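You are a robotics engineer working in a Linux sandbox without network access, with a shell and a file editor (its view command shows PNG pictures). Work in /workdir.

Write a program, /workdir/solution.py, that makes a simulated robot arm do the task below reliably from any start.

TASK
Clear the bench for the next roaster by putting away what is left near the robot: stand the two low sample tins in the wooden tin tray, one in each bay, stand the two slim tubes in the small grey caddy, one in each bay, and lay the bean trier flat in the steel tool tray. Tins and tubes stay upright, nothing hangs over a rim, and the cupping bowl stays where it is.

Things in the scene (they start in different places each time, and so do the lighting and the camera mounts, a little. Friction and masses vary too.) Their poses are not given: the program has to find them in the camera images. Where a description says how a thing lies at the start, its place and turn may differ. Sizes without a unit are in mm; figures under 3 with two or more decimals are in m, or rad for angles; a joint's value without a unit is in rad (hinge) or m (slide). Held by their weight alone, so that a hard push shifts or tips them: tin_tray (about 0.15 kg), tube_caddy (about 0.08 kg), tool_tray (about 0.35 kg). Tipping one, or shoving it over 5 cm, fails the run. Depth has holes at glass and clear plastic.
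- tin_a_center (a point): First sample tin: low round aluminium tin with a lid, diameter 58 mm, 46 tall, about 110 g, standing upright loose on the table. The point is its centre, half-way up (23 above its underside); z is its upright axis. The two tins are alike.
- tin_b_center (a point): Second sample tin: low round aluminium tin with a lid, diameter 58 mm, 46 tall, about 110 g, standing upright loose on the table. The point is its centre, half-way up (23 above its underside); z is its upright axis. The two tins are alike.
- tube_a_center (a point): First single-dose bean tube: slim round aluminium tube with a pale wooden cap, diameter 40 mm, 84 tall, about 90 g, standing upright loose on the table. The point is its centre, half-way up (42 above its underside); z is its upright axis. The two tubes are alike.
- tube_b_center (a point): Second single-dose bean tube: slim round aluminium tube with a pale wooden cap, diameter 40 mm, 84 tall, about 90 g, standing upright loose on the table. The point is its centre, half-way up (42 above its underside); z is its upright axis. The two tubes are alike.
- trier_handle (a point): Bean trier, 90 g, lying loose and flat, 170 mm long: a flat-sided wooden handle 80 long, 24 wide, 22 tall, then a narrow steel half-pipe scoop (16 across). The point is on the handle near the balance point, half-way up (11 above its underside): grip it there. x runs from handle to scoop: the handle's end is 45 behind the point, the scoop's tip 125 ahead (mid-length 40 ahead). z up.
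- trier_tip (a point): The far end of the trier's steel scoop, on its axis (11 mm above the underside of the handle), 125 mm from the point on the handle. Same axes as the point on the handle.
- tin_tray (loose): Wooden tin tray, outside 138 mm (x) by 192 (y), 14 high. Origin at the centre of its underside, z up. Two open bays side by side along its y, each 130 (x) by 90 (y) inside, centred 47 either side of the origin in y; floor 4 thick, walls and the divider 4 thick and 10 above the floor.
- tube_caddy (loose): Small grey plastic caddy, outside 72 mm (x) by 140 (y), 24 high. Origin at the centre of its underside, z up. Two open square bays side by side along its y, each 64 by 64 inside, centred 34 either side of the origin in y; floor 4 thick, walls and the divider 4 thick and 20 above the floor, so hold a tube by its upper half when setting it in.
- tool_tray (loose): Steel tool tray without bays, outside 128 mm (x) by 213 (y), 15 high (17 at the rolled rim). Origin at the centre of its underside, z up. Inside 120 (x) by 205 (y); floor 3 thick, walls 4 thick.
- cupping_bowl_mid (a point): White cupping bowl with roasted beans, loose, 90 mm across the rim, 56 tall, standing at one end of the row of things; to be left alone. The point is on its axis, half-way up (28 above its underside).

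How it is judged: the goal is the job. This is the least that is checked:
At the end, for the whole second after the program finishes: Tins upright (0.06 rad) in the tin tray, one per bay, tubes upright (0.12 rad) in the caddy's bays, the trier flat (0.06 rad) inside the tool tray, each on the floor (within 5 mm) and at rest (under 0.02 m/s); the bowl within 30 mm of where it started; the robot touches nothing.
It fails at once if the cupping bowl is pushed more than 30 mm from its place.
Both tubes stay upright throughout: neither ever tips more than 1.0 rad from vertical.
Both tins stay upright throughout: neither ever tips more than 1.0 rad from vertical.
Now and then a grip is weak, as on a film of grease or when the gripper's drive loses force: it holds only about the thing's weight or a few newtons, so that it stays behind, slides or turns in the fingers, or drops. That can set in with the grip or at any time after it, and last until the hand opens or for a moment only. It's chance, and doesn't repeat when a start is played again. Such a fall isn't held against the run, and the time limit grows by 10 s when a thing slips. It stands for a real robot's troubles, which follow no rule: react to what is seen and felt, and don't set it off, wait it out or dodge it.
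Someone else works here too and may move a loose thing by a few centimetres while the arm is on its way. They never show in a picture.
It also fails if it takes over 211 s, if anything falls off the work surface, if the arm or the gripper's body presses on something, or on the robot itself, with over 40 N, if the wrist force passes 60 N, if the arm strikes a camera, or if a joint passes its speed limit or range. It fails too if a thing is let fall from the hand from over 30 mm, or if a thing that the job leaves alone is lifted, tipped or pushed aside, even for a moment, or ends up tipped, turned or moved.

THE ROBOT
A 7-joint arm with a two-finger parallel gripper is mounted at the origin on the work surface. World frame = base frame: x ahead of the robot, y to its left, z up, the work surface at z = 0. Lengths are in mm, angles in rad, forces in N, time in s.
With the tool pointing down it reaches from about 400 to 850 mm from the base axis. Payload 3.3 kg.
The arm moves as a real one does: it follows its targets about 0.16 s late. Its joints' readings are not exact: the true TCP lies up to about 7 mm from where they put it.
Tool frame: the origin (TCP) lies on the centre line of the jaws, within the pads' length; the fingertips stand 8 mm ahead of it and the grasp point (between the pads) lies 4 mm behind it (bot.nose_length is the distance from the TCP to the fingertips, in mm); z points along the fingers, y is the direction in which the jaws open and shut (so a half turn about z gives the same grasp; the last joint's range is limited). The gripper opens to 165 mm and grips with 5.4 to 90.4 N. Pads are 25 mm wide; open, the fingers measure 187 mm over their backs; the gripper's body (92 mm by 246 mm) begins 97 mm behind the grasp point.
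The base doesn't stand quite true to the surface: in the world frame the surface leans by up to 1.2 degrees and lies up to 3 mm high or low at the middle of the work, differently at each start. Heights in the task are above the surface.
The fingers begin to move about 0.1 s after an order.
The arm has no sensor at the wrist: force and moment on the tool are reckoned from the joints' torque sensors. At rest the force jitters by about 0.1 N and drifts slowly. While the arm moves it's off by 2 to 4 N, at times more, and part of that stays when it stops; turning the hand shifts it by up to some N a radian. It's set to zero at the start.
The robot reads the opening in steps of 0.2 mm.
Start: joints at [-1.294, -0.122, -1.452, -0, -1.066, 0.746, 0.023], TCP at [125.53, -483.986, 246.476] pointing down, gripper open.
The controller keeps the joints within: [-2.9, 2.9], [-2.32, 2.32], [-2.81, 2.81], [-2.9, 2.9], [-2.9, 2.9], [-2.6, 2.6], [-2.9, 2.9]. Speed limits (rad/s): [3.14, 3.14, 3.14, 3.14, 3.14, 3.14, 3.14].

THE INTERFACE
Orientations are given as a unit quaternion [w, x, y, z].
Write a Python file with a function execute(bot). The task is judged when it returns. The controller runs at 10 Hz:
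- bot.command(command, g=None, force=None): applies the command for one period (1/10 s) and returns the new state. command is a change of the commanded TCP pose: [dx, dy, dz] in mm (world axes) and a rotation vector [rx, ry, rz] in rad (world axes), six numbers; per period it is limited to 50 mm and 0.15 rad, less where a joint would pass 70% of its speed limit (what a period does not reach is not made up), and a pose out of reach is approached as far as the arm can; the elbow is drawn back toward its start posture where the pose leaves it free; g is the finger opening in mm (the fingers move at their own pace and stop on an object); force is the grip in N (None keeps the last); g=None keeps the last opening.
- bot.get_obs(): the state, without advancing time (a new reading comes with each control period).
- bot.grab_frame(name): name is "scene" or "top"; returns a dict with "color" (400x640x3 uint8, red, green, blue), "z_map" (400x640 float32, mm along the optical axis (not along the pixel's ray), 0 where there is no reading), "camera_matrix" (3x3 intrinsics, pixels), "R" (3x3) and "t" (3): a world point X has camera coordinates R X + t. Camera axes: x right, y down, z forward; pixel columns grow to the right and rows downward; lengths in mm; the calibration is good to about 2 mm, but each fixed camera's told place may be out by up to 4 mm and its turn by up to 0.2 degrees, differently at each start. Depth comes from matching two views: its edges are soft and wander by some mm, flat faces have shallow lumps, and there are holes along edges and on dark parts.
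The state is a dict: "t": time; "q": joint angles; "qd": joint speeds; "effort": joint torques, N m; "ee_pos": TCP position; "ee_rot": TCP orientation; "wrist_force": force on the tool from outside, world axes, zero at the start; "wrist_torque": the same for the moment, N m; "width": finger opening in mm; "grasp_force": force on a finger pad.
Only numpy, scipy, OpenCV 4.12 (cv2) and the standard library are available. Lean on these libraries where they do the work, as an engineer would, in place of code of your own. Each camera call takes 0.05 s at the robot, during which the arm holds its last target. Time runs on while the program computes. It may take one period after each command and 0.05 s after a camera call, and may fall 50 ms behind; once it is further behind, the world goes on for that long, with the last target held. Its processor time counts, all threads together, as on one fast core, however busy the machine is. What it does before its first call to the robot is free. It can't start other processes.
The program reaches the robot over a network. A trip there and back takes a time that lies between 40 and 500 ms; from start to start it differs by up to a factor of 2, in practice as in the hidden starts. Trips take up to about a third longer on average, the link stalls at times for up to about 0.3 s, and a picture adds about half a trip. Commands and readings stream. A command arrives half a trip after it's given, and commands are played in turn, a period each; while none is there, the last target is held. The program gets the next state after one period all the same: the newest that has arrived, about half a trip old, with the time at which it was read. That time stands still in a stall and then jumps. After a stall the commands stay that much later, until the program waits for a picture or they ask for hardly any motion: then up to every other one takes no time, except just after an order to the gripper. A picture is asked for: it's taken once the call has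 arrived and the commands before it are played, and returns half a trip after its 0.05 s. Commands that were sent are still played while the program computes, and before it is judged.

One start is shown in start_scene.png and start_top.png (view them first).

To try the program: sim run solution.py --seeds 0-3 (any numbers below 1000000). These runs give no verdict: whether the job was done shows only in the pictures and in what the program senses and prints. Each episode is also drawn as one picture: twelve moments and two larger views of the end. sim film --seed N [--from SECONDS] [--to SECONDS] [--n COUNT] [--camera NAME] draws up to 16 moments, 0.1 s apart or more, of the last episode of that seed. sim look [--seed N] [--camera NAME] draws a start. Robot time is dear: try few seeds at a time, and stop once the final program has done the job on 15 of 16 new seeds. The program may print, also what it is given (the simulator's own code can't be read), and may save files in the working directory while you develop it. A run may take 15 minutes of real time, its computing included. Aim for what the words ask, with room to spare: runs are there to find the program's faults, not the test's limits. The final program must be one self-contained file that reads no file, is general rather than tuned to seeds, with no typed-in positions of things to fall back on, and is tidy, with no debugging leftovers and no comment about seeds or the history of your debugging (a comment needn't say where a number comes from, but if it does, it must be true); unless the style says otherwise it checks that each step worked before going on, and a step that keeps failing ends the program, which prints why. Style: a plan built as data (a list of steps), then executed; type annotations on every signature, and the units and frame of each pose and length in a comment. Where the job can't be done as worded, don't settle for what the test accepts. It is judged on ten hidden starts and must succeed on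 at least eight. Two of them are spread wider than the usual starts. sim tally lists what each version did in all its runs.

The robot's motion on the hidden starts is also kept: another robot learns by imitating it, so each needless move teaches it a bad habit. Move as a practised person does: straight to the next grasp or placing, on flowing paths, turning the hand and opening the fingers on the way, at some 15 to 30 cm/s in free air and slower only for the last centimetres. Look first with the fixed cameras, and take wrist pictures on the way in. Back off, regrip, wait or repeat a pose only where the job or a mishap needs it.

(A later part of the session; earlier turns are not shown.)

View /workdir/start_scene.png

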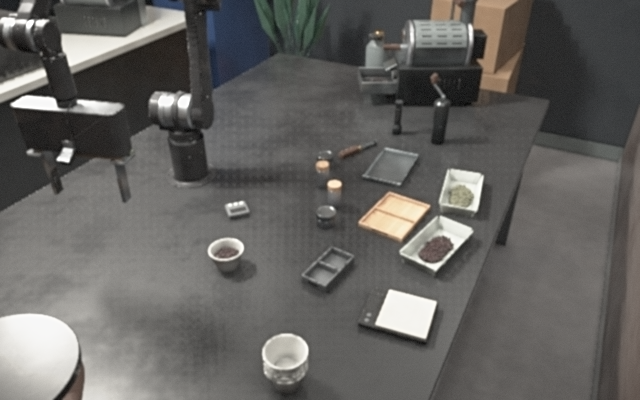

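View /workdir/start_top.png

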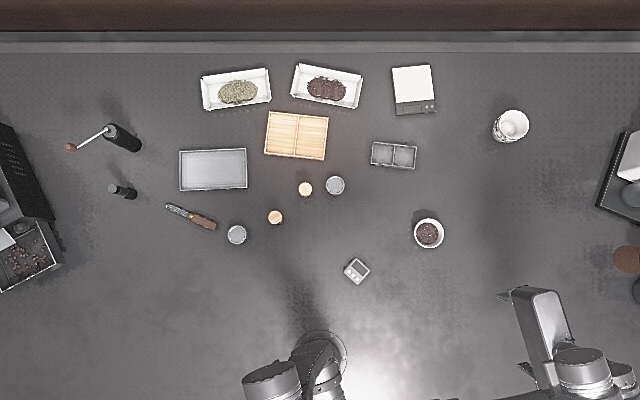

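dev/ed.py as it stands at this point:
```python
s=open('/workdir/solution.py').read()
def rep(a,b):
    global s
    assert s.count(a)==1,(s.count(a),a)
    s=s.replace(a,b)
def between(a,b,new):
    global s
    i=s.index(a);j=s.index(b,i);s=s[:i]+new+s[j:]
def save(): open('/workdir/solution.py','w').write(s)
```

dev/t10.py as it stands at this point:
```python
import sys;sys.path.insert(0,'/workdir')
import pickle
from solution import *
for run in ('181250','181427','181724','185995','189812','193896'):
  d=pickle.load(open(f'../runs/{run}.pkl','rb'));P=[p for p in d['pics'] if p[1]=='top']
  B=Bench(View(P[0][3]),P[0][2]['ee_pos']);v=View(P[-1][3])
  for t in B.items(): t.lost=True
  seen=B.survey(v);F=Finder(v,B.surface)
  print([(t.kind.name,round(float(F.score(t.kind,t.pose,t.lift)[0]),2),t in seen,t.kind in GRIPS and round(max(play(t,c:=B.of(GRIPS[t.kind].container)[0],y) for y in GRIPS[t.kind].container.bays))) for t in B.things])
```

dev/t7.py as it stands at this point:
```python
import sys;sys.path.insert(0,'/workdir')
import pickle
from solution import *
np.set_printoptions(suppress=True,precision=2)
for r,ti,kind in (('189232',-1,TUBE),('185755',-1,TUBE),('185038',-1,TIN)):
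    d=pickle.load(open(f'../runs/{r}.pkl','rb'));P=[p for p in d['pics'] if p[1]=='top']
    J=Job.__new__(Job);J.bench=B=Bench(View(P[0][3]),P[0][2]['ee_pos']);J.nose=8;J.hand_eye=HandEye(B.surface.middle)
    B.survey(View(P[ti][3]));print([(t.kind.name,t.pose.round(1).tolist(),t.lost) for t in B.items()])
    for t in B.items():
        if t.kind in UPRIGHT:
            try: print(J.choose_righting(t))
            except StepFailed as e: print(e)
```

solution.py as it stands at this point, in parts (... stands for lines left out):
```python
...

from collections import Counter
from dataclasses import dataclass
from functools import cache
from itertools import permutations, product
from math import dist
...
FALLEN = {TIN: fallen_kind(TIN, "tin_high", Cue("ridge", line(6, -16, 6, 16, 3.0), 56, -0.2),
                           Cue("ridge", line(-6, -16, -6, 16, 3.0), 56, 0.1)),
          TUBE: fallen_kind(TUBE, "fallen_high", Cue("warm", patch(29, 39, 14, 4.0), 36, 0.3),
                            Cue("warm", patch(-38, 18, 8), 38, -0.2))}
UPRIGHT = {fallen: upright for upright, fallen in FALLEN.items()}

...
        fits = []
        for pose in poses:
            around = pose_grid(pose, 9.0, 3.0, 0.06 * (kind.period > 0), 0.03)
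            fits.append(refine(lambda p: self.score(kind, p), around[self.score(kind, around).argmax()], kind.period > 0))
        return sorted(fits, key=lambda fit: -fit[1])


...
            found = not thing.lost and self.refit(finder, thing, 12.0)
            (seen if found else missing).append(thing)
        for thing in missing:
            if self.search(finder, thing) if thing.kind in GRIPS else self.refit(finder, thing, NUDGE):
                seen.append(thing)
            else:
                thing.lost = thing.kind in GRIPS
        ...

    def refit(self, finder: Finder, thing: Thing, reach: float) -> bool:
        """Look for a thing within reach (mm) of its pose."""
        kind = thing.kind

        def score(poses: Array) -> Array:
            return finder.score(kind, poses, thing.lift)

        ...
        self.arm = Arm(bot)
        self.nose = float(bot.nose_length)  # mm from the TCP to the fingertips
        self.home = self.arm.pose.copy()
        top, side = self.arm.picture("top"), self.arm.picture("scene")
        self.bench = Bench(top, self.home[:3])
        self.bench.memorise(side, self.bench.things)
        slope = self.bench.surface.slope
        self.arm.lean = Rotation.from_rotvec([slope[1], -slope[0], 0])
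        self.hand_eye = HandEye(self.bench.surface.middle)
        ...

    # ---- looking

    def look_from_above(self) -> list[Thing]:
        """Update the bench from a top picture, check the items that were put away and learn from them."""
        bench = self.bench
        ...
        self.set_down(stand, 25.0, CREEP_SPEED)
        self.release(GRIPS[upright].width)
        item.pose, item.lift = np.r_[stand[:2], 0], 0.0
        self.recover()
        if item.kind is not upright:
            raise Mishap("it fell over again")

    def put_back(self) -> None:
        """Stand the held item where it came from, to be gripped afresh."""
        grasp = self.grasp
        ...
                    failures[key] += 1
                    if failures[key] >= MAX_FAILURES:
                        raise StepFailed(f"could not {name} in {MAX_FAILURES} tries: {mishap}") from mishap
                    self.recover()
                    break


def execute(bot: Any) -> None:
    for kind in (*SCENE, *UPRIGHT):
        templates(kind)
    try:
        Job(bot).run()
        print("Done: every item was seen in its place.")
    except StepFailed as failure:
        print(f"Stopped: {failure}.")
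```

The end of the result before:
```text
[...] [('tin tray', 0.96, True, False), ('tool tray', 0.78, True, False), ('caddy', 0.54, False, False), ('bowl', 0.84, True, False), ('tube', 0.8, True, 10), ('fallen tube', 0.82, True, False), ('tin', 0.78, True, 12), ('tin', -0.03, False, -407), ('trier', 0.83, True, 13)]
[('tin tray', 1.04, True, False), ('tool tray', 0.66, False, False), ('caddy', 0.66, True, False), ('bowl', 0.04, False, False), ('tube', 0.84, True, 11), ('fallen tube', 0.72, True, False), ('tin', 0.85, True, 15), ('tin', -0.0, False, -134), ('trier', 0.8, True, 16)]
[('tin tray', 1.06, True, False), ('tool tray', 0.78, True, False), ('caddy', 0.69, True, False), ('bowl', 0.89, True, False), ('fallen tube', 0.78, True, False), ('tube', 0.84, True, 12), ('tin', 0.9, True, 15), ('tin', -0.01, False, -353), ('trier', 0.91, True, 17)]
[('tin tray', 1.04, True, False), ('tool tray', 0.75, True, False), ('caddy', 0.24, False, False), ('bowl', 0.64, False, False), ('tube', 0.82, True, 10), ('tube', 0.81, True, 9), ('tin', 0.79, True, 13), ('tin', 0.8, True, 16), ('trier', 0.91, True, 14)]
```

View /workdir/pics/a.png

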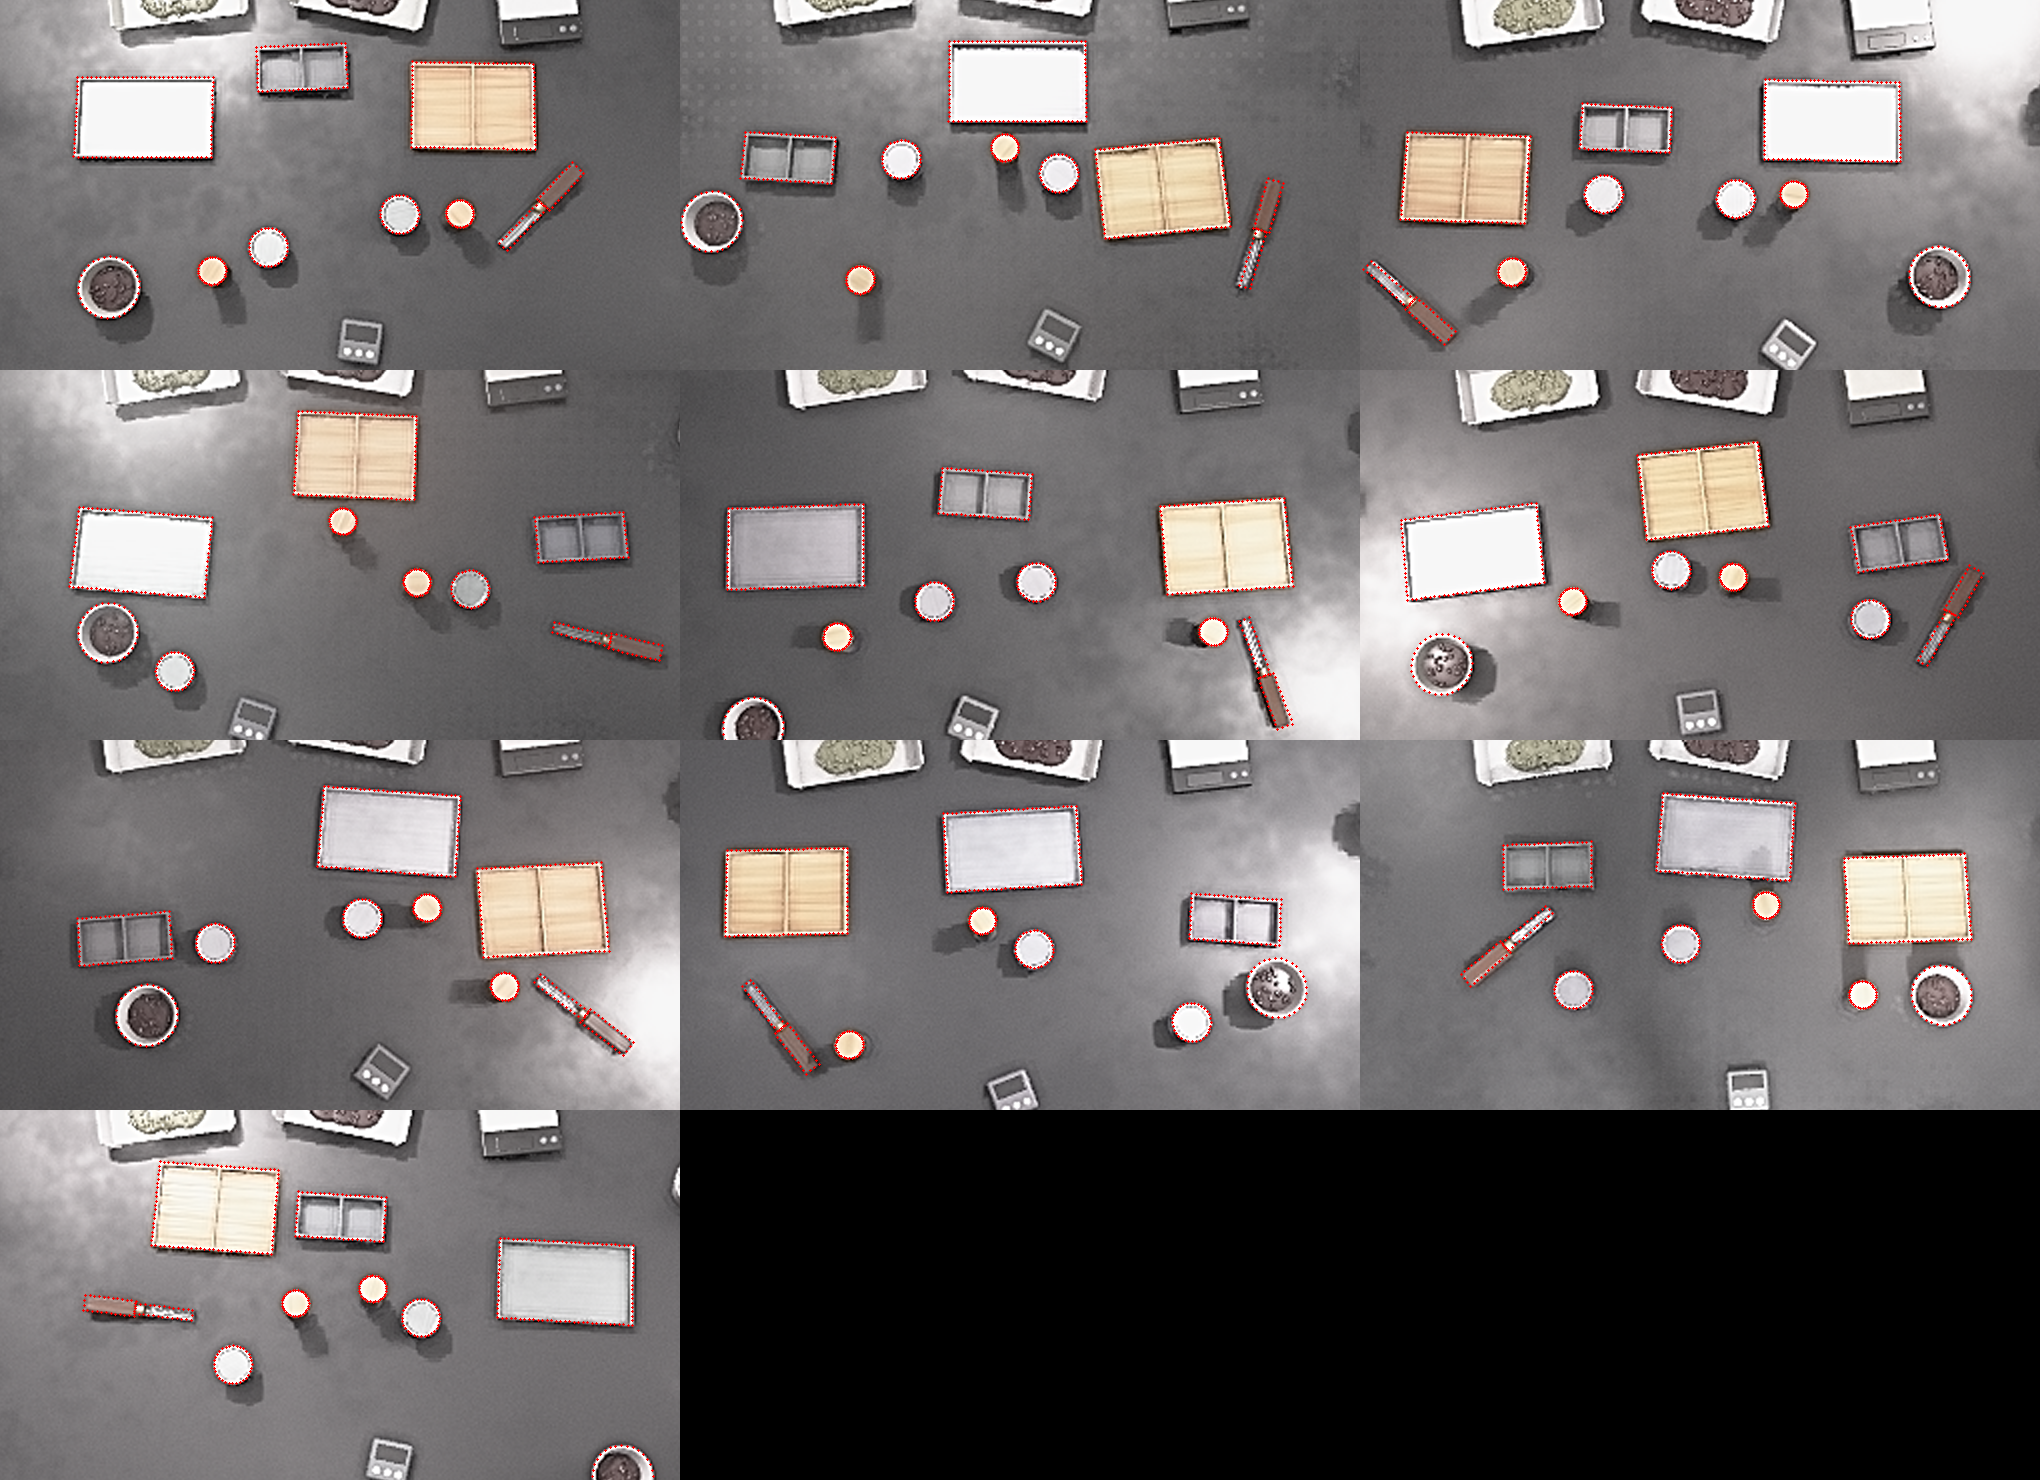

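```bash
cd /workdir/dev; python3 - <<'E'
from ed import *
rep('''                            Cue("warm", patch(-38, 18, 8), 38, -0.2))}''','''                            Cue("warm", patch(-38, 18, 8), 38, -0.2),
                            Cue("warm", frame(-56, 56, 32), 36, -0.4))}''')
rep('''        top, side = self.arm.picture("top"), self.arm.picture("scene")
        self.bench = Bench(top, self.home[:3])
        self.bench.memorise(side, self.bench.things)
''','''        self.bench = self.first_look()
''')
rep('''    def look_from_above(self)''','''    def first_look(self) -> Bench:
        """Find everything from above and memorise how it looks from the side."""
        for tries_left in reversed(range(MAX_FAILURES)):
            try:
                bench = Bench(self.arm.picture("top"), self.home[:3])
                break
            except StepFailed:
                if not tries_left:
                    raise
        bench.memorise(self.arm.picture("scene"), bench.things)
        return bench

    def look_from_above(self)''')
rep('''                    self.recover()
                    break
''','''                    self.recover()
                    break
        gaps = (f"{item.kind.name} {play(item, item.holder, item.bay):.0f}" for item in self.bench.items())
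        print(f"Done: every item was seen in its bay. Least gaps to the walls, in mm: {', '.join(gaps)}.")
''')
rep('''        print("Done: every item was seen in its place.")
''','')
rep('''            fits.append(refine(lambda p: self.score(kind, p), around[self.score(kind, around).argmax()], kind.period > 0))
''','''            fits.append(refine(partial(self.score, kind), around[self.score(kind, around).argmax()], kind.period > 0))
''')
rep("from functools import cache","from functools import cache, partial")
rep('''        kind = thing.kind

        def score(poses: Array) -> Array:
            return finder.score(kind, poses, thing.lift)

''','''        kind = thing.kind
        score = partial(finder.score, kind, lift=thing.lift)
''')
rep('''            if self.search(finder, thing) if thing.kind in GRIPS else self.refit(finder, thing, NUDGE):
''','''            found = self.search(finder, thing) if thing.kind in GRIPS else self.refit(finder, thing, NUDGE)
            if found:
''')
save()
E
python3 t10.py | cut -c1-330; python3 t7.py | grep -c fallen; awk 'length>120{print FILENAME": "FNR}' ../solution.py; sed -n '1,/^# -* the job/p' ../solution.py | head -420
```

```bash
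cd /workdir; sed -n '1,/^# -* the job/p' solution.py | tail -n +421
```

```text
[('tin tray', 0.81, False, False), ('tool tray', 0.74, True, False), ('caddy', 0.59, True, False), ('bowl', 0.86, True, False), ('tube', 0.77, True, 10), ('tube', 0.7, True, 10), ('tin', 0.66, True, 15), ('tin', 0.6, True, 14), ('trier', 0.9, True, 16)]
[('tin tray', 1.07, True, False), ('tool tray', 0.77, True, False), ('caddy', 0.55, True, False), ('bowl', 0.91, True, False), ('tube', 0.8, True, 10), ('tube', 0.76, True, 4), ('tin', 0.79, True, 12), ('tin', 0.78, True, 10), ('trier', 0.87, True, 12)]
[('tin tray', 0.96, True, False), ('tool tray', 0.78, True, False), ('caddy', 0.54, False, False), ('bowl', 0.84, True, False), ('tube', 0.8, True, 10), ('fallen tube', 0.55, True, False), ('tin', 0.78, True, 12), ('tin', -0.03, False, -407), ('trier', 0.83, True, 13)]
[('tin tray', 1.04, True, False), ('tool tray', 0.66, False, False), ('caddy', 0.66, True, False), ('bowl', 0.04, False, False), ('tube', 0.84, True, 11), ('tube', 0.8, True, 9), ('tin', 0.87, True, 13), ('tin', 0.85, True, 15), ('trier', 0.8, True, 16)]
[('tin tray', 1.06, True, False), ('tool tray', 0.78, True, False), ('caddy', 0.69, True, False), ('bowl', 0.89, True, False), ('tube', 0.84, True, 12), ('tube', 0.8, True, 10), ('tin', 0.87, True, 12), ('tin', 0.9, True, 15), ('trier', 0.91, True, 17)]
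[('tin tray', 1.04, True, False), ('tool tray', 0.75, True, False), ('caddy', 0.24, False, False), ('bowl', 0.64, False, False), ('tube', 0.82, True, 10), ('tube', 0.81, True, 9), ('tin', 0.79, True, 13), ('tin', 0.8, True, 16), ('trier', 0.91, True, 14)]
3
"""Clear the bench: tins into the tin tray, tubes into the caddy, the trier into the tool tray.

Units are mm, rad, N and s. Positions are in the world (base) frame unless a comment says
otherwise. A "height" is measured up from the work surface. A "pose" of a thing is
(x mm, y mm, yaw rad) of its own frame in the world frame, as the top camera sees it.
"""
from __future__ import annotations

from collections import Counter
from dataclasses import dataclass
from functools import cache, partial
from itertools import permutations, product
from math import dist
from typing import Any, Callable

import cv2
import numpy as np
from scipy import fft
from scipy.spatial.distance import cdist
from scipy.spatial.transform import Rotation

Array = np.ndarray
cv2.setNumThreads(1)


class StepFailed(Exception):
    """The job cannot go on; the message says why."""


class Mishap(StepFailed):
    """A step did not work, but may be tried again."""


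# ---------------------------------------------------------------- geometry

def turn(yaw: float) -> Array:
    """2x2 rotation by yaw (rad)."""
    return np.array([[np.cos(yaw), -np.sin(yaw)], [np.sin(yaw), np.cos(yaw)]])


def wrap(angle: Any, period: float = 2 * np.pi) -> Any:
    """The equivalent angle (rad) nearest to zero."""
    return (angle + period / 2) % period - period / 2


def bearing(xy: Array) -> float:
    """Direction (rad) from the base axis to a world point."""
    return float(np.arctan2(xy[1], xy[0]))


def ring(radius: float, count: int = 32) -> Array:
    """Points (mm) on a circle about the origin."""
    a = np.arange(count) * 2 * np.pi / count
    return radius * np.c_[np.cos(a), np.sin(a)]


def line(x0: float, y0: float, x1: float, y1: float, step: float = 7.0) -> Array:
    """Points (mm) spread evenly along a segment."""
    count = max(2, int(np.hypot(x1 - x0, y1 - y0) / step) + 1)
    return np.linspace((x0, y0), (x1, y1), count)


def frame(x0: float, x1: float, half_y: float, step: float = 7.0) -> Array:
    """Points (mm) on the rectangle x0..x1 by -half_y..half_y."""
    return np.vstack([line(x0, y, x1, y, step) for y in (-half_y, half_y)]
                     + [line(x, -half_y, x, half_y, step) for x in (x0, x1)])


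def patch(x0: float, x1: float, half_y: float, step: float = 7.0) -> Array:
    """Points (mm) filling the rectangle x0..x1 by -half_y..half_y."""
    return np.vstack([line(x0, y, x1, y, step) for _, y in line(0, -half_y, 0, half_y, step)])


def disc(radius: float) -> Array:
    """Points (mm) filling a circle about the origin."""
    points = patch(-radius, radius, radius, radius / 3.01)
    return points[np.hypot(*points.T) <= radius + 0.1]


# ---------------------------------------------------------------- what the things look like

@dataclass(frozen=True)
class Cue:
    """Points of a thing at which a feature image should be bright (weight > 0) or dark."""
    feature: str
    points: Array  # mm, in the thing's frame
    height: float  # mm above its underside
    weight: float


@dataclass(frozen=True, eq=False)
class Kind:
    name: str
    height: float  # mm
    outline: Array  # mm, in the thing's frame
    period: float  # rad after which it looks the same; 0 for a round thing
    cues: tuple[Cue, ...]
    inner: Array  # mm, in the thing's frame: where its height is checked
    inner_range: tuple[float, float]  # mm above its underside: what depth may read there
    min_score: float
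    bays: tuple[float, ...] = ()  # mm along its y: centres of the bays
    floor: float = 0.0  # mm above its underside


def round_kind(name: str, radius: float, height: float, rim: str, level: str, lowest: float, *more: Cue) -> Kind:
    """A round thing (mm) with a bright edge in the rim feature and a top that shows in the level feature."""
    cues = (Cue(rim, ring(radius - 2), height, 0.3), Cue(rim, ring(radius + 3), height, -0.3),
            Cue(level, disc(radius - 7), height, 0.4), Cue(level, ring(radius + 12), height, -0.3), *more)
    return Kind(name, height, ring(radius), 0.0, cues, disc(radius * 0.55), (lowest, height + 12), 0.55)


def tray_kind(name: str, size: tuple[float, float, float], floor: float, bays: tuple[float, ...],
              inner_range: tuple[float, float], wooden: bool) -> Kind:
    """An open tray of outer size x, y, height (mm), whose rim shows as a thin bright line."""
    hx, hy, height = size[0] / 2, size[1] / 2, size[2]

    def rim(inset: float) -> Array:
        return frame(-hx + inset, hx - inset, hy - inset, 9.0)

    cues = [Cue("ridge", rim(2), height, 0.45), Cue("ridge", rim(-2.5), height, -0.25),
            Cue("ridge", rim(6.5), height, -0.15),
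            Cue("busy", rim(1), height, 0.3), Cue("busy", rim(-12), height, -0.15),
            Cue("busy", patch(-hx + 18, hx - 18, hy - 18, 12.0), floor, -0.25),
            Cue("warm", patch(-hx + 12, hx - 12, hy - 12, 25.0), floor, 0.2 if wooden else -0.2)]
    if len(bays) == 2:
        cues += [Cue("ridge", line(-hx + 8, y, hx - 8, y), height, weight)
                 for y, weight in ((0.0, 0.1), (-4.5, -0.05), (4.5, -0.05))]
    return Kind(name, height, frame(-hx, hx, hy), np.pi, tuple(cues),
                patch(-hx + 12, hx - 12, hy - 12, 12.0), inner_range, 0.45, bays, floor)


def fallen_kind(upright: Kind, level: str, *top_end: Cue) -> Kind:
    """A round thing lying on its side: origin at its centre, x toward its top."""
    half, radius = upright.height / 2, upright.outline.max()

    def ends(x: float) -> Array:
        return np.vstack([line(side, -radius / 2, side, radius / 2, 3.0) for side in (-x, x)])

    cues = (Cue("ridge", ends(half - 2), 1.95 * radius, 0.25), Cue("ridge", ends(half + 3), 1.95 * radius, -0.25),
            Cue(level, patch(6 - half, half - 6, 0.6 * radius), 1.9 * radius, 0.4),
            Cue(level, frame(-half - 12, half + 12, radius + 8), 1.9 * radius, -0.3), *top_end)
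    return Kind(f"fallen {upright.name}", 2 * radius, frame(-half, half, radius), 2 * np.pi, cues,
                patch(-half / 2, half / 2, radius / 3), (1.3 * radius, 2 * radius + 14), 0.55)


TIN = round_kind("tin", 29, 46, "blue_ridge", "tin_high", 28,
                 Cue("warm", ring(24), 46, -0.25), Cue("warm", ring(33), 46, 0.25))  # for a tin on wood
TUBE = round_kind("tube", 20, 84, "red_ridge", "tube_high", 42)
BOWL = round_kind("bowl", 45, 56, "ridge", "tin_high", 28)
TRIER = Kind(
    "trier", 22, np.vstack([frame(-45, 35, 12), frame(35, 125, 8)]), 2 * np.pi,
    (Cue("warm", np.vstack([patch(-43, 33, 11, 5.4), line(45, -4, 45, 4, 2.0)]), 16, 0.75),
     Cue("warm", np.vstack([line(-42, 17, 35, 17), line(-42, -17, 35, -17), line(-49, -9, -49, 9, 4.0),
                            line(54, 0, 80, 0)]), 16, -0.6),
     Cue("warm", np.vstack([line(-42, 28, 35, 28), line(-42, -28, 35, -28)]), 16, -0.25),
     Cue("handle_high", patch(-36, 26, 4), 22, 0.2),
     Cue("busy", patch(48, 121, 4, 6.0), 8, 0.35),
     Cue("busy", np.vstack([line(50, 17, 125, 17), line(50, -17, 125, -17), line(134, -6, 134, 6, 4.0)]), 8, -0.25)),
    patch(-35, 25, 4), (6, 40), 0.5)
TIN_TRAY = tray_kind("tin tray", (138, 192, 14), 4, (-47.0, 47.0), (-7, 14), wooden=True)
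CADDY = tray_kind("caddy", (72, 140, 24), 4, (-34.0, 34.0), (-6, 21), wooden=False)
TOOL_TRAY = tray_kind("tool tray", (128, 213, 16), 3, (0.0,), (-7, 12), wooden=False)
SCENE = (TIN_TRAY, TOOL_TRAY, CADDY, BOWL, TUBE, TUBE, TIN, TIN, TRIER)
# The top end shows by the dark seam under a tin's lid and by a tube's wooden cap.
FALLEN = {TIN: fallen_kind(TIN, "tin_high", Cue("ridge", line(6, -16, 6, 16, 3.0), 56, -0.2),
                           Cue("ridge", line(-6, -16, -6, 16, 3.0), 56, 0.1)),
          TUBE: fallen_kind(TUBE, "fallen_high", Cue("warm", patch(29, 39, 14, 4.0), 36, 0.3),
                            Cue("warm", patch(-38, 18, 8), 38, -0.2),
                            Cue("warm", frame(-56, 56, 32), 36, -0.4))}
UPRIGHT = {fallen: upright for upright, fallen in FALLEN.items()}


# ---------------------------------------------------------------- pictures

SEARCH_RADII = (280.0, 900.0)  # mm from the base axis: the arm's reach with a margin
# Features that mark a band of heights: its middle and half its width, in mm.
HEIGHT_BANDS = {"tin_high": (48, 16), "tube_high": (86, 30), "fallen_high": (38, 16), "handle_high": (23, 12)}
MAP_STEP = 4.0  # mm per cell of the search map
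MAP_X, MAP_Y = np.meshgrid(np.arange(60, 960, MAP_STEP), np.arange(-768, 768, MAP_STEP))  # mm


@dataclass
class Surface:
    """The work surface: z = slope . (xy - middle) + level, in mm."""
    slope: Array
    middle: Array
    level: float = 0.0

    def z(self, xy: Array) -> Array:
        return (xy - self.middle) @ self.slope + self.level


def directions(image: Array, soft: float) -> list[Array]:
    """An image's gradient, scaled to unit length where it is well above soft (per pixel)."""
    image = cv2.GaussianBlur(image, (0, 0), 0.7)
    du, dv = (cv2.Sobel(image, cv2.CV_32F, *order, scale=0.125) for order in ((1, 0), (0, 1)))
    length = np.sqrt(du * du + dv * dv + soft ** 2)
    return [du / length, dv / length]


class View:
    """One picture with its point cloud and feature images."""

    def __init__(self, picture: dict[str, Any]) -> None:
        self.rotation, self.shift = np.asarray(picture["R"], float), np.asarray(picture["t"], float)
        self.intrinsics = np.asarray(picture["camera_matrix"], float)
        self.eye = -self.rotation.T @ self.shift  # mm, world
        self.color = picture["color"].astype(np.float32)
        self.grey = self.color.mean(axis=2)
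        depth = picture["z_map"].astype(np.float32)
        self.depth = cv2.medianBlur(np.where(depth > 0, depth, cv2.dilate(depth, np.ones((5, 5)))), 3)
        v, u = np.indices(depth.shape, dtype=np.float32)
        to_world = (self.rotation.T @ np.linalg.inv(self.intrinsics)).astype(np.float32)
        rays = cv2.transform(cv2.merge([u, v, np.ones_like(u)]), to_world)
        self.cloud = rays * self.depth[..., None] + self.eye.astype(np.float32)  # mm, world
        self.valid = self.depth > 0
        self.surface = self.fit_surface()
        self.height = np.where(self.valid, self.cloud[..., 2] - self.surface.z(self.cloud[..., :2]),
                               0).astype(np.float32)
        self.features: dict[str, Array] = {}

    def fit_surface(self) -> Surface:
        """The surface as this camera's depth reads it."""
        points = self.cloud[::4, ::4][self.valid[::4, ::4]].astype(float)
        points = points[(np.hypot(*points[:, :2].T) < 850) & (points[:, 0] > 150) & (abs(points[:, 2]) < 35)]
        middle = points[:, :2].mean(axis=0)
        design = np.c_[points[:, :2] - middle, np.ones(len(points))]
        keep = np.ones(len(points), bool)
        for band in (12.0, 8.0, 6.0, 6.0, 6.0):
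            plane = np.linalg.lstsq(design[keep], points[keep, 2], rcond=None)[0]
            keep = abs(points[:, 2] - design @ plane) < band
        return Surface(plane[:2], middle, plane[2])

    def feature(self, name: str) -> Array:
        """A feature image, with values of magnitude up to 1."""
        if name not in self.features:
            red, blue = self.color[..., 0], self.color[..., 2]
            if name.endswith("ridge"):
                source = {"ridge": self.grey, "red_ridge": red, "blue_ridge": blue}[name]
                detail = cv2.GaussianBlur(source, (0, 0), 0.5) - cv2.GaussianBlur(source, (0, 0), 1.6)
                image = np.tanh(detail / 14)
            elif name == "busy":
                detail = abs(self.grey - cv2.GaussianBlur(self.grey, (0, 0), 1.0))
                image = np.tanh(cv2.GaussianBlur(detail, (0, 0), 0.8) / 18)
            elif name == "edges":
                image = cv2.merge(directions(np.log(self.grey + 30), 0.03)
                                  + directions((red - blue) / (red + blue + 40), 0.025))
            elif name == "warm":
                warmth = red - blue
                image = np.tanh(np.maximum(warmth - np.median(warmth[::4, ::4]) - 4, 0) / 24)
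            else:
                centre, spread = HEIGHT_BANDS[name]
                image = np.exp(-((self.height - centre) / spread) ** 4)
            self.features[name] = image.astype(np.float32)
        return self.features[name]

    def project(self, xy: Array, z: Array) -> Array:
        """Pixels (..., 2) of world points given as xy (..., 2) and z (...), in mm."""
        matrix = self.intrinsics @ np.c_[self.rotation, self.shift]
        points = np.concatenate([xy, z[..., None]], axis=-1).astype(np.float32)
        return cv2.perspectiveTransform(points.reshape(-1, 1, 3), matrix).reshape(xy.shape)


def sample(image: Array, pixels: Array) -> Array:
    """Image values at pixels of shape (rows, columns, 2)."""
    return cv2.remap(image, pixels, None, cv2.INTER_LINEAR)


def placed(points: Array, poses: Array) -> Array:
    """World xy (poses, points, 2) of points given in a thing's frame, in mm."""
    poses = np.atleast_2d(poses)
    z = (points[:, 0] + 1j * points[:, 1]) * np.exp(1j * poses[:, 2:]) + poses[:, :1] + 1j * poses[:, 1:2]
    return z.view(float).reshape(len(poses), len(points), 2)


def pose_grid(pose: Array, reach: float, step: float, yaw_reach: float, yaw_step: float) -> Array:
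    """Poses within reach (mm) and yaw_reach (rad) of a pose."""
    shifts = np.arange(-round(reach / step), round(reach / step) + 1) * step
    turns = np.arange(-round(yaw_reach / yaw_step), round(yaw_reach / yaw_step) + 1) * yaw_step
    grid = np.stack(np.meshgrid(shifts, shifts, turns), axis=-1).reshape(-1, 3)
    return pose + grid[np.hypot(grid[:, 0], grid[:, 1]) <= reach * 1.01]


def refine(score: Callable[[Array], Array], pose: Array, turns: bool) -> tuple[Array, float]:
    """Climb from a pose to the best one nearby; returns it with its score."""
    for step in (2.0, 1.1, 0.5):
        poses = pose_grid(pose, 2.3 * step, step, 0.028 * step * turns, 0.014 * step)
        scores = score(poses)
        pose = poses[scores.argmax()]
    return pose, float(scores.max())


@cache
def templates(kind: Kind) -> list[tuple[float, list[Array]]]:
    """For each yaw (rad), the spectra with which a kind's cues are matched on the search map."""
    names = sorted({cue.feature for cue in kind.cues})
    result = []
    for yaw in np.arange(0, max(kind.period, 0.01), 0.055 if kind.bays else 0.13):
        images = np.zeros((len(names), *MAP_X.shape), np.float32)
        for cue in kind.cues:
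            cells = -cue.points @ turn(yaw).T / MAP_STEP
            for corner in product((0, 1), repeat=2):
                u, v = (np.floor(cells) + corner).astype(int).T
                share = (1 - abs(cells[:, 0] - u)) * (1 - abs(cells[:, 1] - v))
                np.add.at(images, (names.index(cue.feature), v, u), share * cue.weight / len(u))
        result.append((yaw, list(fft.rfft2(images))))
    return result


class Finder:
    """Fits the models of the things to a picture from the top camera."""

    def __init__(self, view: View, surface: Surface) -> None:
        self.view, self.surface = view, surface

    def read(self, image: Array, xy: Array, height: float) -> Array:
        """Image values at world xy (rows, columns, 2) and a height, in mm."""
        return sample(image, self.view.project(xy, self.surface.z(xy) + height))

    def score(self, kind: Kind, poses: Array, lift: float = 0.0) -> Array:
        """How well a thing with its underside at height lift (mm) fits at each pose."""
        return sum(cue.weight * self.read(self.view.feature(cue.feature), placed(cue.points, poses),
                                          cue.height + lift).mean(axis=1) for cue in kind.cues)

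    def height_fits(self, kind: Kind, pose: Array, lift: float = 0.0) -> bool:
        heights = self.read(self.view.height, placed(kind.inner, pose), kind.height + lift)
        return kind.inner_range[0] <= np.percentile(heights, 40) - lift <= kind.inner_range[1]

    def candidates(self, kind: Kind, count: int, others: list[Thing]) -> list[tuple[Array, float]]:
        """Poses and scores of up to count likely places of a kind, clear of other things, the best first."""
        grid = np.dstack([MAP_X, MAP_Y])
        names = sorted({cue.feature for cue in kind.cues})
        spectra = [fft.rfft2(self.read(cv2.GaussianBlur(self.view.feature(name), (0, 0), 0.7), grid,
                                       kind.cues[0].height)) for name in names]
        best, best_yaw = np.full(MAP_X.shape, -1.0, np.float32), np.zeros(MAP_X.shape)
        for yaw, template in templates(kind):
            match = fft.irfft2(sum(a * b for a, b in zip(spectra, template)), MAP_X.shape)
            best_yaw[match > best] = yaw
            best = np.maximum(best, match)
        radius = np.hypot(MAP_X, MAP_Y)
        peaks = np.flatnonzero((best == cv2.dilate(best, np.ones((7, 7))))
                               & (radius > SEARCH_RADII[0]) & (radius < SEARCH_RADII[1]))
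        poses = np.c_[MAP_X.flat[peaks], MAP_Y.flat[peaks], best_yaw.flat[peaks]][np.argsort(-best.flat[peaks])]
        for other in others:
            poses = poses[~other.covers(poses[:, :2], 8)]
        poses = [pose for pose in poses[:25] if self.height_fits(kind, pose)][:count]
        fits = []
        for pose in poses:
            around = pose_grid(pose, 9.0, 3.0, 0.06 * (kind.period > 0), 0.03)
            fits.append(refine(partial(self.score, kind), around[self.score(kind, around).argmax()], kind.period > 0))
        return sorted(fits, key=lambda fit: -fit[1])


# ---------------------------------------------------------------- the bench

NUDGE = 64.0  # mm: how far from its last known place a thing is first looked for


@dataclass(eq=False)
class Thing:
    kind: Kind
    pose: Array
    lift: float = 0.0  # mm: height of its underside
    holder: Thing | None = None  # the container that it has been put in
    bay: float = 0.0  # mm along the holder's y
    felt_floor: bool = False  # the hand felt it meet the holder's floor
    checked: bool = False  # the top camera has seen it in its bay
    lost: bool = False  # its pose is not known
    edges: tuple[Array, Array] | None = None  # side view: points (mm, its frame) and their edge directions

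    def outline(self) -> Array:
        """World xy, mm."""
        return placed(self.kind.outline, self.pose)[0]

    def local(self, xy: Array) -> Array:
        """World xy in the thing's frame, mm."""
        return (xy - self.pose[:2]) @ turn(self.pose[2])

    def bay_centre(self, bay: float) -> Array:
        """World xy, mm."""
        return self.pose[:2] + bay * turn(self.pose[2])[:, 1]

    def covers(self, xy: Array, margin: float = 0.0) -> Array:
        """Whether world points lie within margin (mm) of the thing's footprint."""
        local = self.local(xy)
        if self.kind.period == 0:
            return np.linalg.norm(local, axis=-1) < self.kind.outline.max() + margin
        return ((local > self.kind.outline.min(axis=0) - margin)
                & (local < self.kind.outline.max(axis=0) + margin)).all(axis=-1)


def bay_half_size(container: Kind) -> Array:
    """Half the inner size of one bay, along the container's x and y, in mm."""
    return container.outline.max(axis=0) - 4 - (0, abs(container.bays[0]))


def play(item: Thing, container: Thing, bay: float) -> float:
    """The least gap (mm) between an item and the walls of a bay; negative if it reaches past them."""
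    return float((bay_half_size(container.kind) - abs(container.local(item.outline()) - (0, bay))).min())


class Bench:
    """What is known about the things on the bench."""

    def __init__(self, top: View, hand: Array) -> None:
        """Find everything in the first top picture; hand is the TCP (mm, world) at that time."""
        self.eye = top.eye
        self.surface = Surface(top.surface.slope, top.surface.middle)
        self.things: list[Thing] = []
        finder = Finder(top, self.surface)
        for kind in dict.fromkeys(SCENE):
            fits = finder.candidates(kind, SCENE.count(kind) + 2, self.things)
            for pose, score in fits:
                if (score > kind.min_score and len(self.of(kind)) < SCENE.count(kind)
                        and not any(thing.covers(pose[:2]) for thing in self.things)):
                    self.things.append(Thing(kind, pose))
            if len(self.of(kind)) < SCENE.count(kind) and kind is not BOWL:
                raise StepFailed(f"could not find every {kind.name}")
        # Depth gives the lean well but not the level, which is close to zero at the middle of the work.
        self.surface.middle = np.mean([thing.pose[:2] for thing in self.things], axis=0)
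```

```text
        self.clutter = self.find_clutter(top, hand)

    def of(self, kind: Kind) -> list[Thing]:
        return [thing for thing in self.things if thing.kind is kind]

    def items(self) -> list[Thing]:
        """The things that are to be put away."""
        return [thing for thing in self.things if thing.kind in GRIPS or thing.kind in UPRIGHT]

    def find_clutter(self, top: View, hand: Array) -> Array:
        """Points (world x, y and height, mm) on whatever else stands on the bench."""
        height = cv2.medianBlur(top.height, 5)
        raised = cv2.morphologyEx((height > 13).astype(np.uint8), cv2.MORPH_OPEN, np.ones((3, 3)))
        along = np.clip(top.cloud[..., :2] @ hand[:2] / (hand[:2] @ hand[:2]), 0, 1)
        robot = raised & (np.linalg.norm(top.cloud[..., :2] - along[..., None] * hand[:2], axis=2) < 190)
        raised[cv2.dilate(robot, np.ones((15, 15))) > 0] = 0
        points = np.dstack([top.cloud[..., :2], height])[::2, ::2][raised[::2, ::2] > 0]
        xy = points[:, :2]
        keep = (np.hypot(*xy.T) < 1050) & (xy[:, 0] > 0) & (points[:, 2] < 400)
        for thing in self.things:
            keep &= ~thing.covers(xy, 16)
        return points[keep]

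    def obstacles(self, without: Thing | None = None) -> Array:
        """Points (world x, y and height, mm) on the top of everything but one thing."""
        parts = [self.clutter]
        for thing in self.things:
            if thing is not without:
                xy = thing.outline()
                if len(thing.kind.bays) == 2:
                    half = thing.kind.outline[:, 0].max()
                    xy = np.vstack([xy, placed(line(-half, 0, half, 0), thing.pose)[0]])
                parts.append(np.c_[xy, np.full(len(xy), thing.lift + thing.kind.height)])
        return np.vstack(parts)

    def floor_at(self, xy: Array) -> float:
        """Height (mm) of what a thing at world xy would stand on."""
        return max([thing.kind.floor for thing in self.things if thing.covers(xy)], default=0.0)

    def shift(self, thing: Thing, pose: Array) -> None:
        """Give a thing a new pose, taking along what it holds."""
        for item in self.things:
            if item.holder is thing:
                item.pose = np.r_[placed(thing.local(item.pose[None, :2]), pose)[0, 0],
                                  item.pose[2] + pose[2] - thing.pose[2]]
        thing.pose = pose

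    def free_poses(self, thing: Thing, poses: Array) -> Array:
        """Whether each pose is clear of the thing's twin."""
        free = np.ones(len(poses), bool)
        for twin in self.of(thing.kind):
            if twin is not thing and not twin.lost:
                free &= ~twin.covers(poses[:, :2], 10)
        return free

    # ---- from above

    def shaded(self, hand: Array, xy: Array) -> bool:
        """Whether the arm, with its TCP at hand (mm, world), hides any of the points xy from above."""
        wrist = hand + np.r_[-70 * turn(bearing(hand))[:, 0], 430]
        for a, b, radius in ((hand + (0, 0, 130), wrist, 110.0), (wrist, np.array([0.0, 0.0, 750.0]), 50.0)):
            centres = np.linspace(a, b, 12)
            scale = self.eye[2] / (self.eye[2] - centres[:, 2])
            spots = self.eye[:2] + (centres[:, :2] - self.eye[:2]) * scale[:, None]
            if (cdist(xy, spots) < radius * scale).any():
                return True
        return False

    def survey(self, top: View, in_hand: Thing | None = None) -> list[Thing]:
        """Update the things from a top picture; returns those that were seen."""
        finder = Finder(top, self.surface)
        overhead = cv2.dilate((top.height > 125).astype(np.float32), np.ones((5, 5)))
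        seen, missing = [], []
        for thing in self.things:
            if thing is in_hand or (not thing.lost and finder.read(
                    overhead, thing.outline()[None], thing.kind.height).mean() > 0.1):
                continue
            found = not thing.lost and self.refit(finder, thing, 12.0)
            (seen if found else missing).append(thing)
        for thing in missing:
            found = self.search(finder, thing) if thing.kind in GRIPS else self.refit(finder, thing, NUDGE)
            if found:
                seen.append(thing)
            else:
                thing.lost = thing.kind in GRIPS
        return seen

    def refit(self, finder: Finder, thing: Thing, reach: float) -> bool:
        """Look for a thing within reach (mm) of its pose."""
        kind = thing.kind
        score = partial(finder.score, kind, lift=thing.lift)
        poses = pose_grid(thing.pose, reach, 4.0, reach / 160 if kind.period else 0.0, 0.06)
        poses = poses[self.free_poses(thing, poses)]
        if not len(poses):
            return False
        pose, best = refine(score, poses[score(poses).argmax()], kind.period > 0)
        if best < kind.min_score or not finder.height_fits(kind, pose, thing.lift):
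            return False
        self.shift(thing, pose)
        return True

    def search(self, finder: Finder, thing: Thing) -> bool:
        """Look for an item anywhere within reach, standing or fallen over."""
        others = [other for other in self.things if other is not thing and not other.lost and not other.kind.bays]
        fits = []
        for kind in filter(None, (thing.kind, FALLEN.get(thing.kind))):
            for pose, score in finder.candidates(kind, 6, others):
                if score > kind.min_score and cdist(self.clutter[:, :2], pose[None, :2]).min(initial=99) > 10:
                    # Bare wood between the tins resembles the trier's handle, so a match there counts for less.
                    doubtful = kind is TRIER and self.of(TIN_TRAY)[0].covers(pose[:2], 10)
                    fits.append((score - 0.3 * doubtful, kind, pose))
        if fits:
            # The nearest good match wins, so that twins that have both been missed don't swap.
            _, thing.kind, thing.pose = max(fits, key=lambda fit: fit[0] - dist(fit[2][:2], thing.pose[:2]) / 2000)
            thing.edges = None if thing.lost else thing.edges
            thing.lift, thing.lost = self.floor_at(thing.pose[:2]), False
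            thing.holder, thing.felt_floor, thing.checked = None, False, False
        return bool(fits)

    # ---- from the side, where the arm doesn't hide the thing under the hand

    def silhouette(self, side: View, thing: Thing, grow: int) -> Array:
        """Mask of a thing in the side view, grown by some pixels."""
        xy = thing.outline()
        pixels = np.vstack([side.project(xy, self.surface.z(xy) + thing.lift + height)
                            for height in (0.0, thing.kind.height)])
        mask = np.zeros(side.grey.shape, np.uint8)
        cv2.fillConvexPoly(mask, cv2.convexHull(np.rint(pixels).astype(np.int32)), 1)
        return cv2.dilate(mask, np.ones((2 * grow + 1, 2 * grow + 1))) > 0

    def in_front(self, side: View, thing: Thing) -> Array:
        """Mask of the side view's pixels that show something well above a thing."""
        return cv2.dilate((side.height > thing.lift + thing.kind.height + 28).astype(np.float32), np.ones((3, 3)))

    def memorise(self, side: View, things: list[Thing]) -> None:
        """Keep the strongest edges of things whose poses are known, to find them again by."""
        edges = side.feature("edges")
        strength = (edges ** 2).sum(axis=2)
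        masks = {thing: self.silhouette(side, thing, 2) for thing in self.things if not thing.lost}
        distance = {thing: np.linalg.norm(thing.pose[:2] - side.eye[:2]) for thing in masks}
        for thing in things:
            mask = masks[thing] & (self.in_front(side, thing) == 0) & (strength > 0.4)
            for other in masks:
                if other.holder is thing or (distance[other] < distance[thing] and not other.kind.bays):
                    mask &= ~masks[other]
            v, u = np.nonzero(mask)
            if len(u) < 30:
                thing.edges = None
                continue
            v, u = (a[np.linspace(0, len(a) - 1, min(len(a), 160)).astype(int)] for a in (v, u))
            rays = np.c_[u, v, np.ones(len(u))] @ np.linalg.inv(side.intrinsics).T @ side.rotation
            level = self.surface.z(thing.pose[:2]) + thing.lift + thing.kind.height / 2
            xy = side.eye[:2] + rays[:, :2] * ((level - side.eye[2]) / rays[:, 2:])
            thing.edges = (thing.local(xy), edges[v, u])

    def track(self, side: View, thing: Thing) -> bool:
        """Follow a thing in a side picture in case it has been moved; False if it can't be made out."""
        if thing.edges is None:
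            return False
        clear = 1 - self.in_front(side, thing)

        def score(poses: Array, stride: int = 1) -> Array:
            points, wanted = (part[::stride] for part in thing.edges)
            energy = (wanted ** 2).sum(axis=1)
            level = self.surface.z(poses[:, :2]) + thing.lift + thing.kind.height / 2
            pixels = side.project(placed(points, poses), np.repeat(level[:, None], len(points), axis=1))
            shown = sample(clear, pixels)
            match = np.einsum("pnc,nc->pn", sample(side.feature("edges"), pixels), wanted)
            return (match * shown).sum(axis=1) / np.maximum(shown @ energy, 0.5 * energy.sum())

        unmoved = best = score(thing.pose[None])[0]
        pose = thing.pose
        if unmoved < 0.82:
            poses = pose_grid(thing.pose, NUDGE, 4.0, 0.42 if thing.kind.period else 0.0, 0.07)
            poses = poses[self.free_poses(thing, poses)]
            poses = poses[np.argsort(-score(poses, 5))[:300]]
            pose, best = refine(score, poses[score(poses).argmax()], thing.kind.period > 0)
        if best > 0.6 and best > unmoved + 0.1:
            print(f"The {thing.kind.name} has been moved by {np.hypot(*(pose - thing.pose)[:2]):.0f} mm.")
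            self.shift(thing, pose)
            return True
        return unmoved > 0.5 and best < unmoved + 0.1


# ---------------------------------------------------------------- the arm
# A hand pose is (x, y, z of the TCP in mm, world; yaw, pitch in rad). At zero pitch the fingers point
# down, and the jaws open along the direction yaw + pi/2. A positive pitch swings the fingertips
# toward the direction yaw.

PERIOD = 0.1  # s
TRAVEL_SPEED, RISE_SPEED, DESCENT_SPEED = 280.0, 200.0, 160.0  # mm/s
LANDING_SPEED, CREEP_SPEED = 40.0, 18.0  # mm/s just before contact, where its height is known well or poorly
TURN_SPEED = 1.2  # rad/s of yaw; the hand pitches at half of it
MIN_RADIUS = 410.0  # mm: paths keep this far from the base axis
WRIST_RANGE = 2.3  # rad: yaw is kept this close to the direction from the base to the hand
GRIP_FORCE = 18.0  # N
BUMP_FORCE = 22.0  # N: a change of wrist force that stops any move
BLEND = np.hanning(8)[1:-1] / np.hanning(8).sum()  # smoothing over periods; it rounds a path's corners


@dataclass(frozen=True)
class Leg:
    """A straight piece of a path."""
    goal: Array  # hand pose
    speed: float  # mm/s
    opening: float | None = None  # mm, ordered on the way


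def around_base(points: Array) -> Array:
    """A path's points (mm, world), pushed out where they come too near to the base axis."""
    radius = np.hypot(points[:, 0], points[:, 1])
    result = points.copy()
    result[:, :2] *= (np.maximum(radius, min(MIN_RADIUS, radius[0], radius[-1])) / radius)[:, None]
    return result


class Arm:
    """Streams smooth paths to the robot and keeps track of the commanded pose."""

    def __init__(self, bot: Any) -> None:
        self.bot = bot
        self.state = bot.get_obs()
        self.lean = Rotation.identity()  # of the work surface
        self.adopt_reading()
        self.synced = False
        self.velocity = np.zeros(5)  # change of hand pose in the last period of a move

    def adopt_reading(self) -> None:
        """Take the measured pose for the commanded one."""
        self.rotation = Rotation.from_quat(np.roll(self.state["ee_rot"], -1))
        axes = (self.lean.inv() * self.rotation).as_matrix()
        yaw, here = np.arctan2(axes[1, 1], axes[0, 1]) - np.pi / 2, bearing(self.state["ee_pos"])
        pitch = np.arcsin(axes[:2, 2] @ turn(yaw)[:, 0])
        self.pose = np.r_[self.state["ee_pos"], here + wrap(yaw - here), pitch]

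    def step(self, pose: Array, opening: float | None = None) -> None:
        """Command a hand pose and a finger opening (mm) for one period."""
        rotation = self.lean * Rotation.from_euler("ZY", [pose[3], np.pi - pose[4]])
        change = np.r_[pose[:3] - self.pose[:3], (rotation * self.rotation.inv()).as_rotvec()]
        self.state = self.bot.command(change, g=opening, force=GRIP_FORCE)
        self.pose, self.rotation = pose.copy(), rotation

    def hold(self, done: Callable[[], bool], seconds: float, opening: float | None = None) -> bool:
        """Stay put until a condition holds; False if it doesn't in time."""
        for _ in range(round(seconds / PERIOD)):
            if done():
                return True
            self.step(self.pose, opening)
        return done()

    def move(self, legs: list[Leg], stop: Callable[[], bool] = lambda: False) -> bool:
        """Follow the legs in one flowing move; False if the stop condition ended it early."""
        times, poses, orders = [0.0], [self.pose], []
        for leg in legs:
            orders.append((times[-1], leg.opening))
            points = around_base(np.linspace(poses[-1], leg.goal, 13))
            for change, point in zip(np.diff(points, axis=0), points[1:]):
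                times.append(times[-1] + max(np.linalg.norm(change[:3]) / leg.speed,
                                             np.hypot(change[3], 2 * change[4]) / TURN_SPEED, 1e-6))
                poses.append(point)
        ticks = np.arange(2 - len(BLEND), np.ceil(times[-1] / PERIOD) + len(BLEND)) * PERIOD
        path = np.array([np.convolve(np.interp(ticks, times, axis), BLEND, "valid") for axis in np.array(poses).T]).T
        calm, self.velocity = self.state["wrist_force"].copy(), np.zeros(5)
        for tick, pose in zip(ticks[len(BLEND) // 2:], path):
            if np.linalg.norm(self.state["wrist_force"] - calm) > BUMP_FORCE and not stop():
                self.give_way()
                raise Mishap("the hand bumped into something")
            if stop():
                return False
            due = [opening for start, opening in orders if opening is not None and start <= tick]
            self.velocity = pose - self.pose
            self.step(pose, due[-1] if due else None)
        return True

    def brake(self) -> None:
        """Come to rest after a move that was ended early."""
        for share in (0.65, 0.3):
            self.step(self.pose + share * self.velocity)

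    def give_way(self) -> None:
        """Take the target back to where the hand is, so that it stops pressing."""
        self.step(np.r_[self.pose[:3] + np.clip(self.state["ee_pos"] - self.pose[:3], -28, 28), self.pose[3:]])

    def picture(self, camera: str) -> View:
        view = View(self.bot.grab_frame(camera))
        self.state = self.bot.get_obs()
        return view

    def sync(self) -> None:
        """After a picture, when no command is pending: match the pose kept here to the robot's."""
        if not self.synced or np.linalg.norm(self.state["ee_pos"] - self.pose[:3]) > 10:
            since = self.state["t"]
            if self.hold(lambda: self.state["t"] > since and abs(self.state["qd"]).max() < 0.012, 2.0):
                self.adopt_reading()
                self.synced = True


# ---------------------------------------------------------------- the job
```

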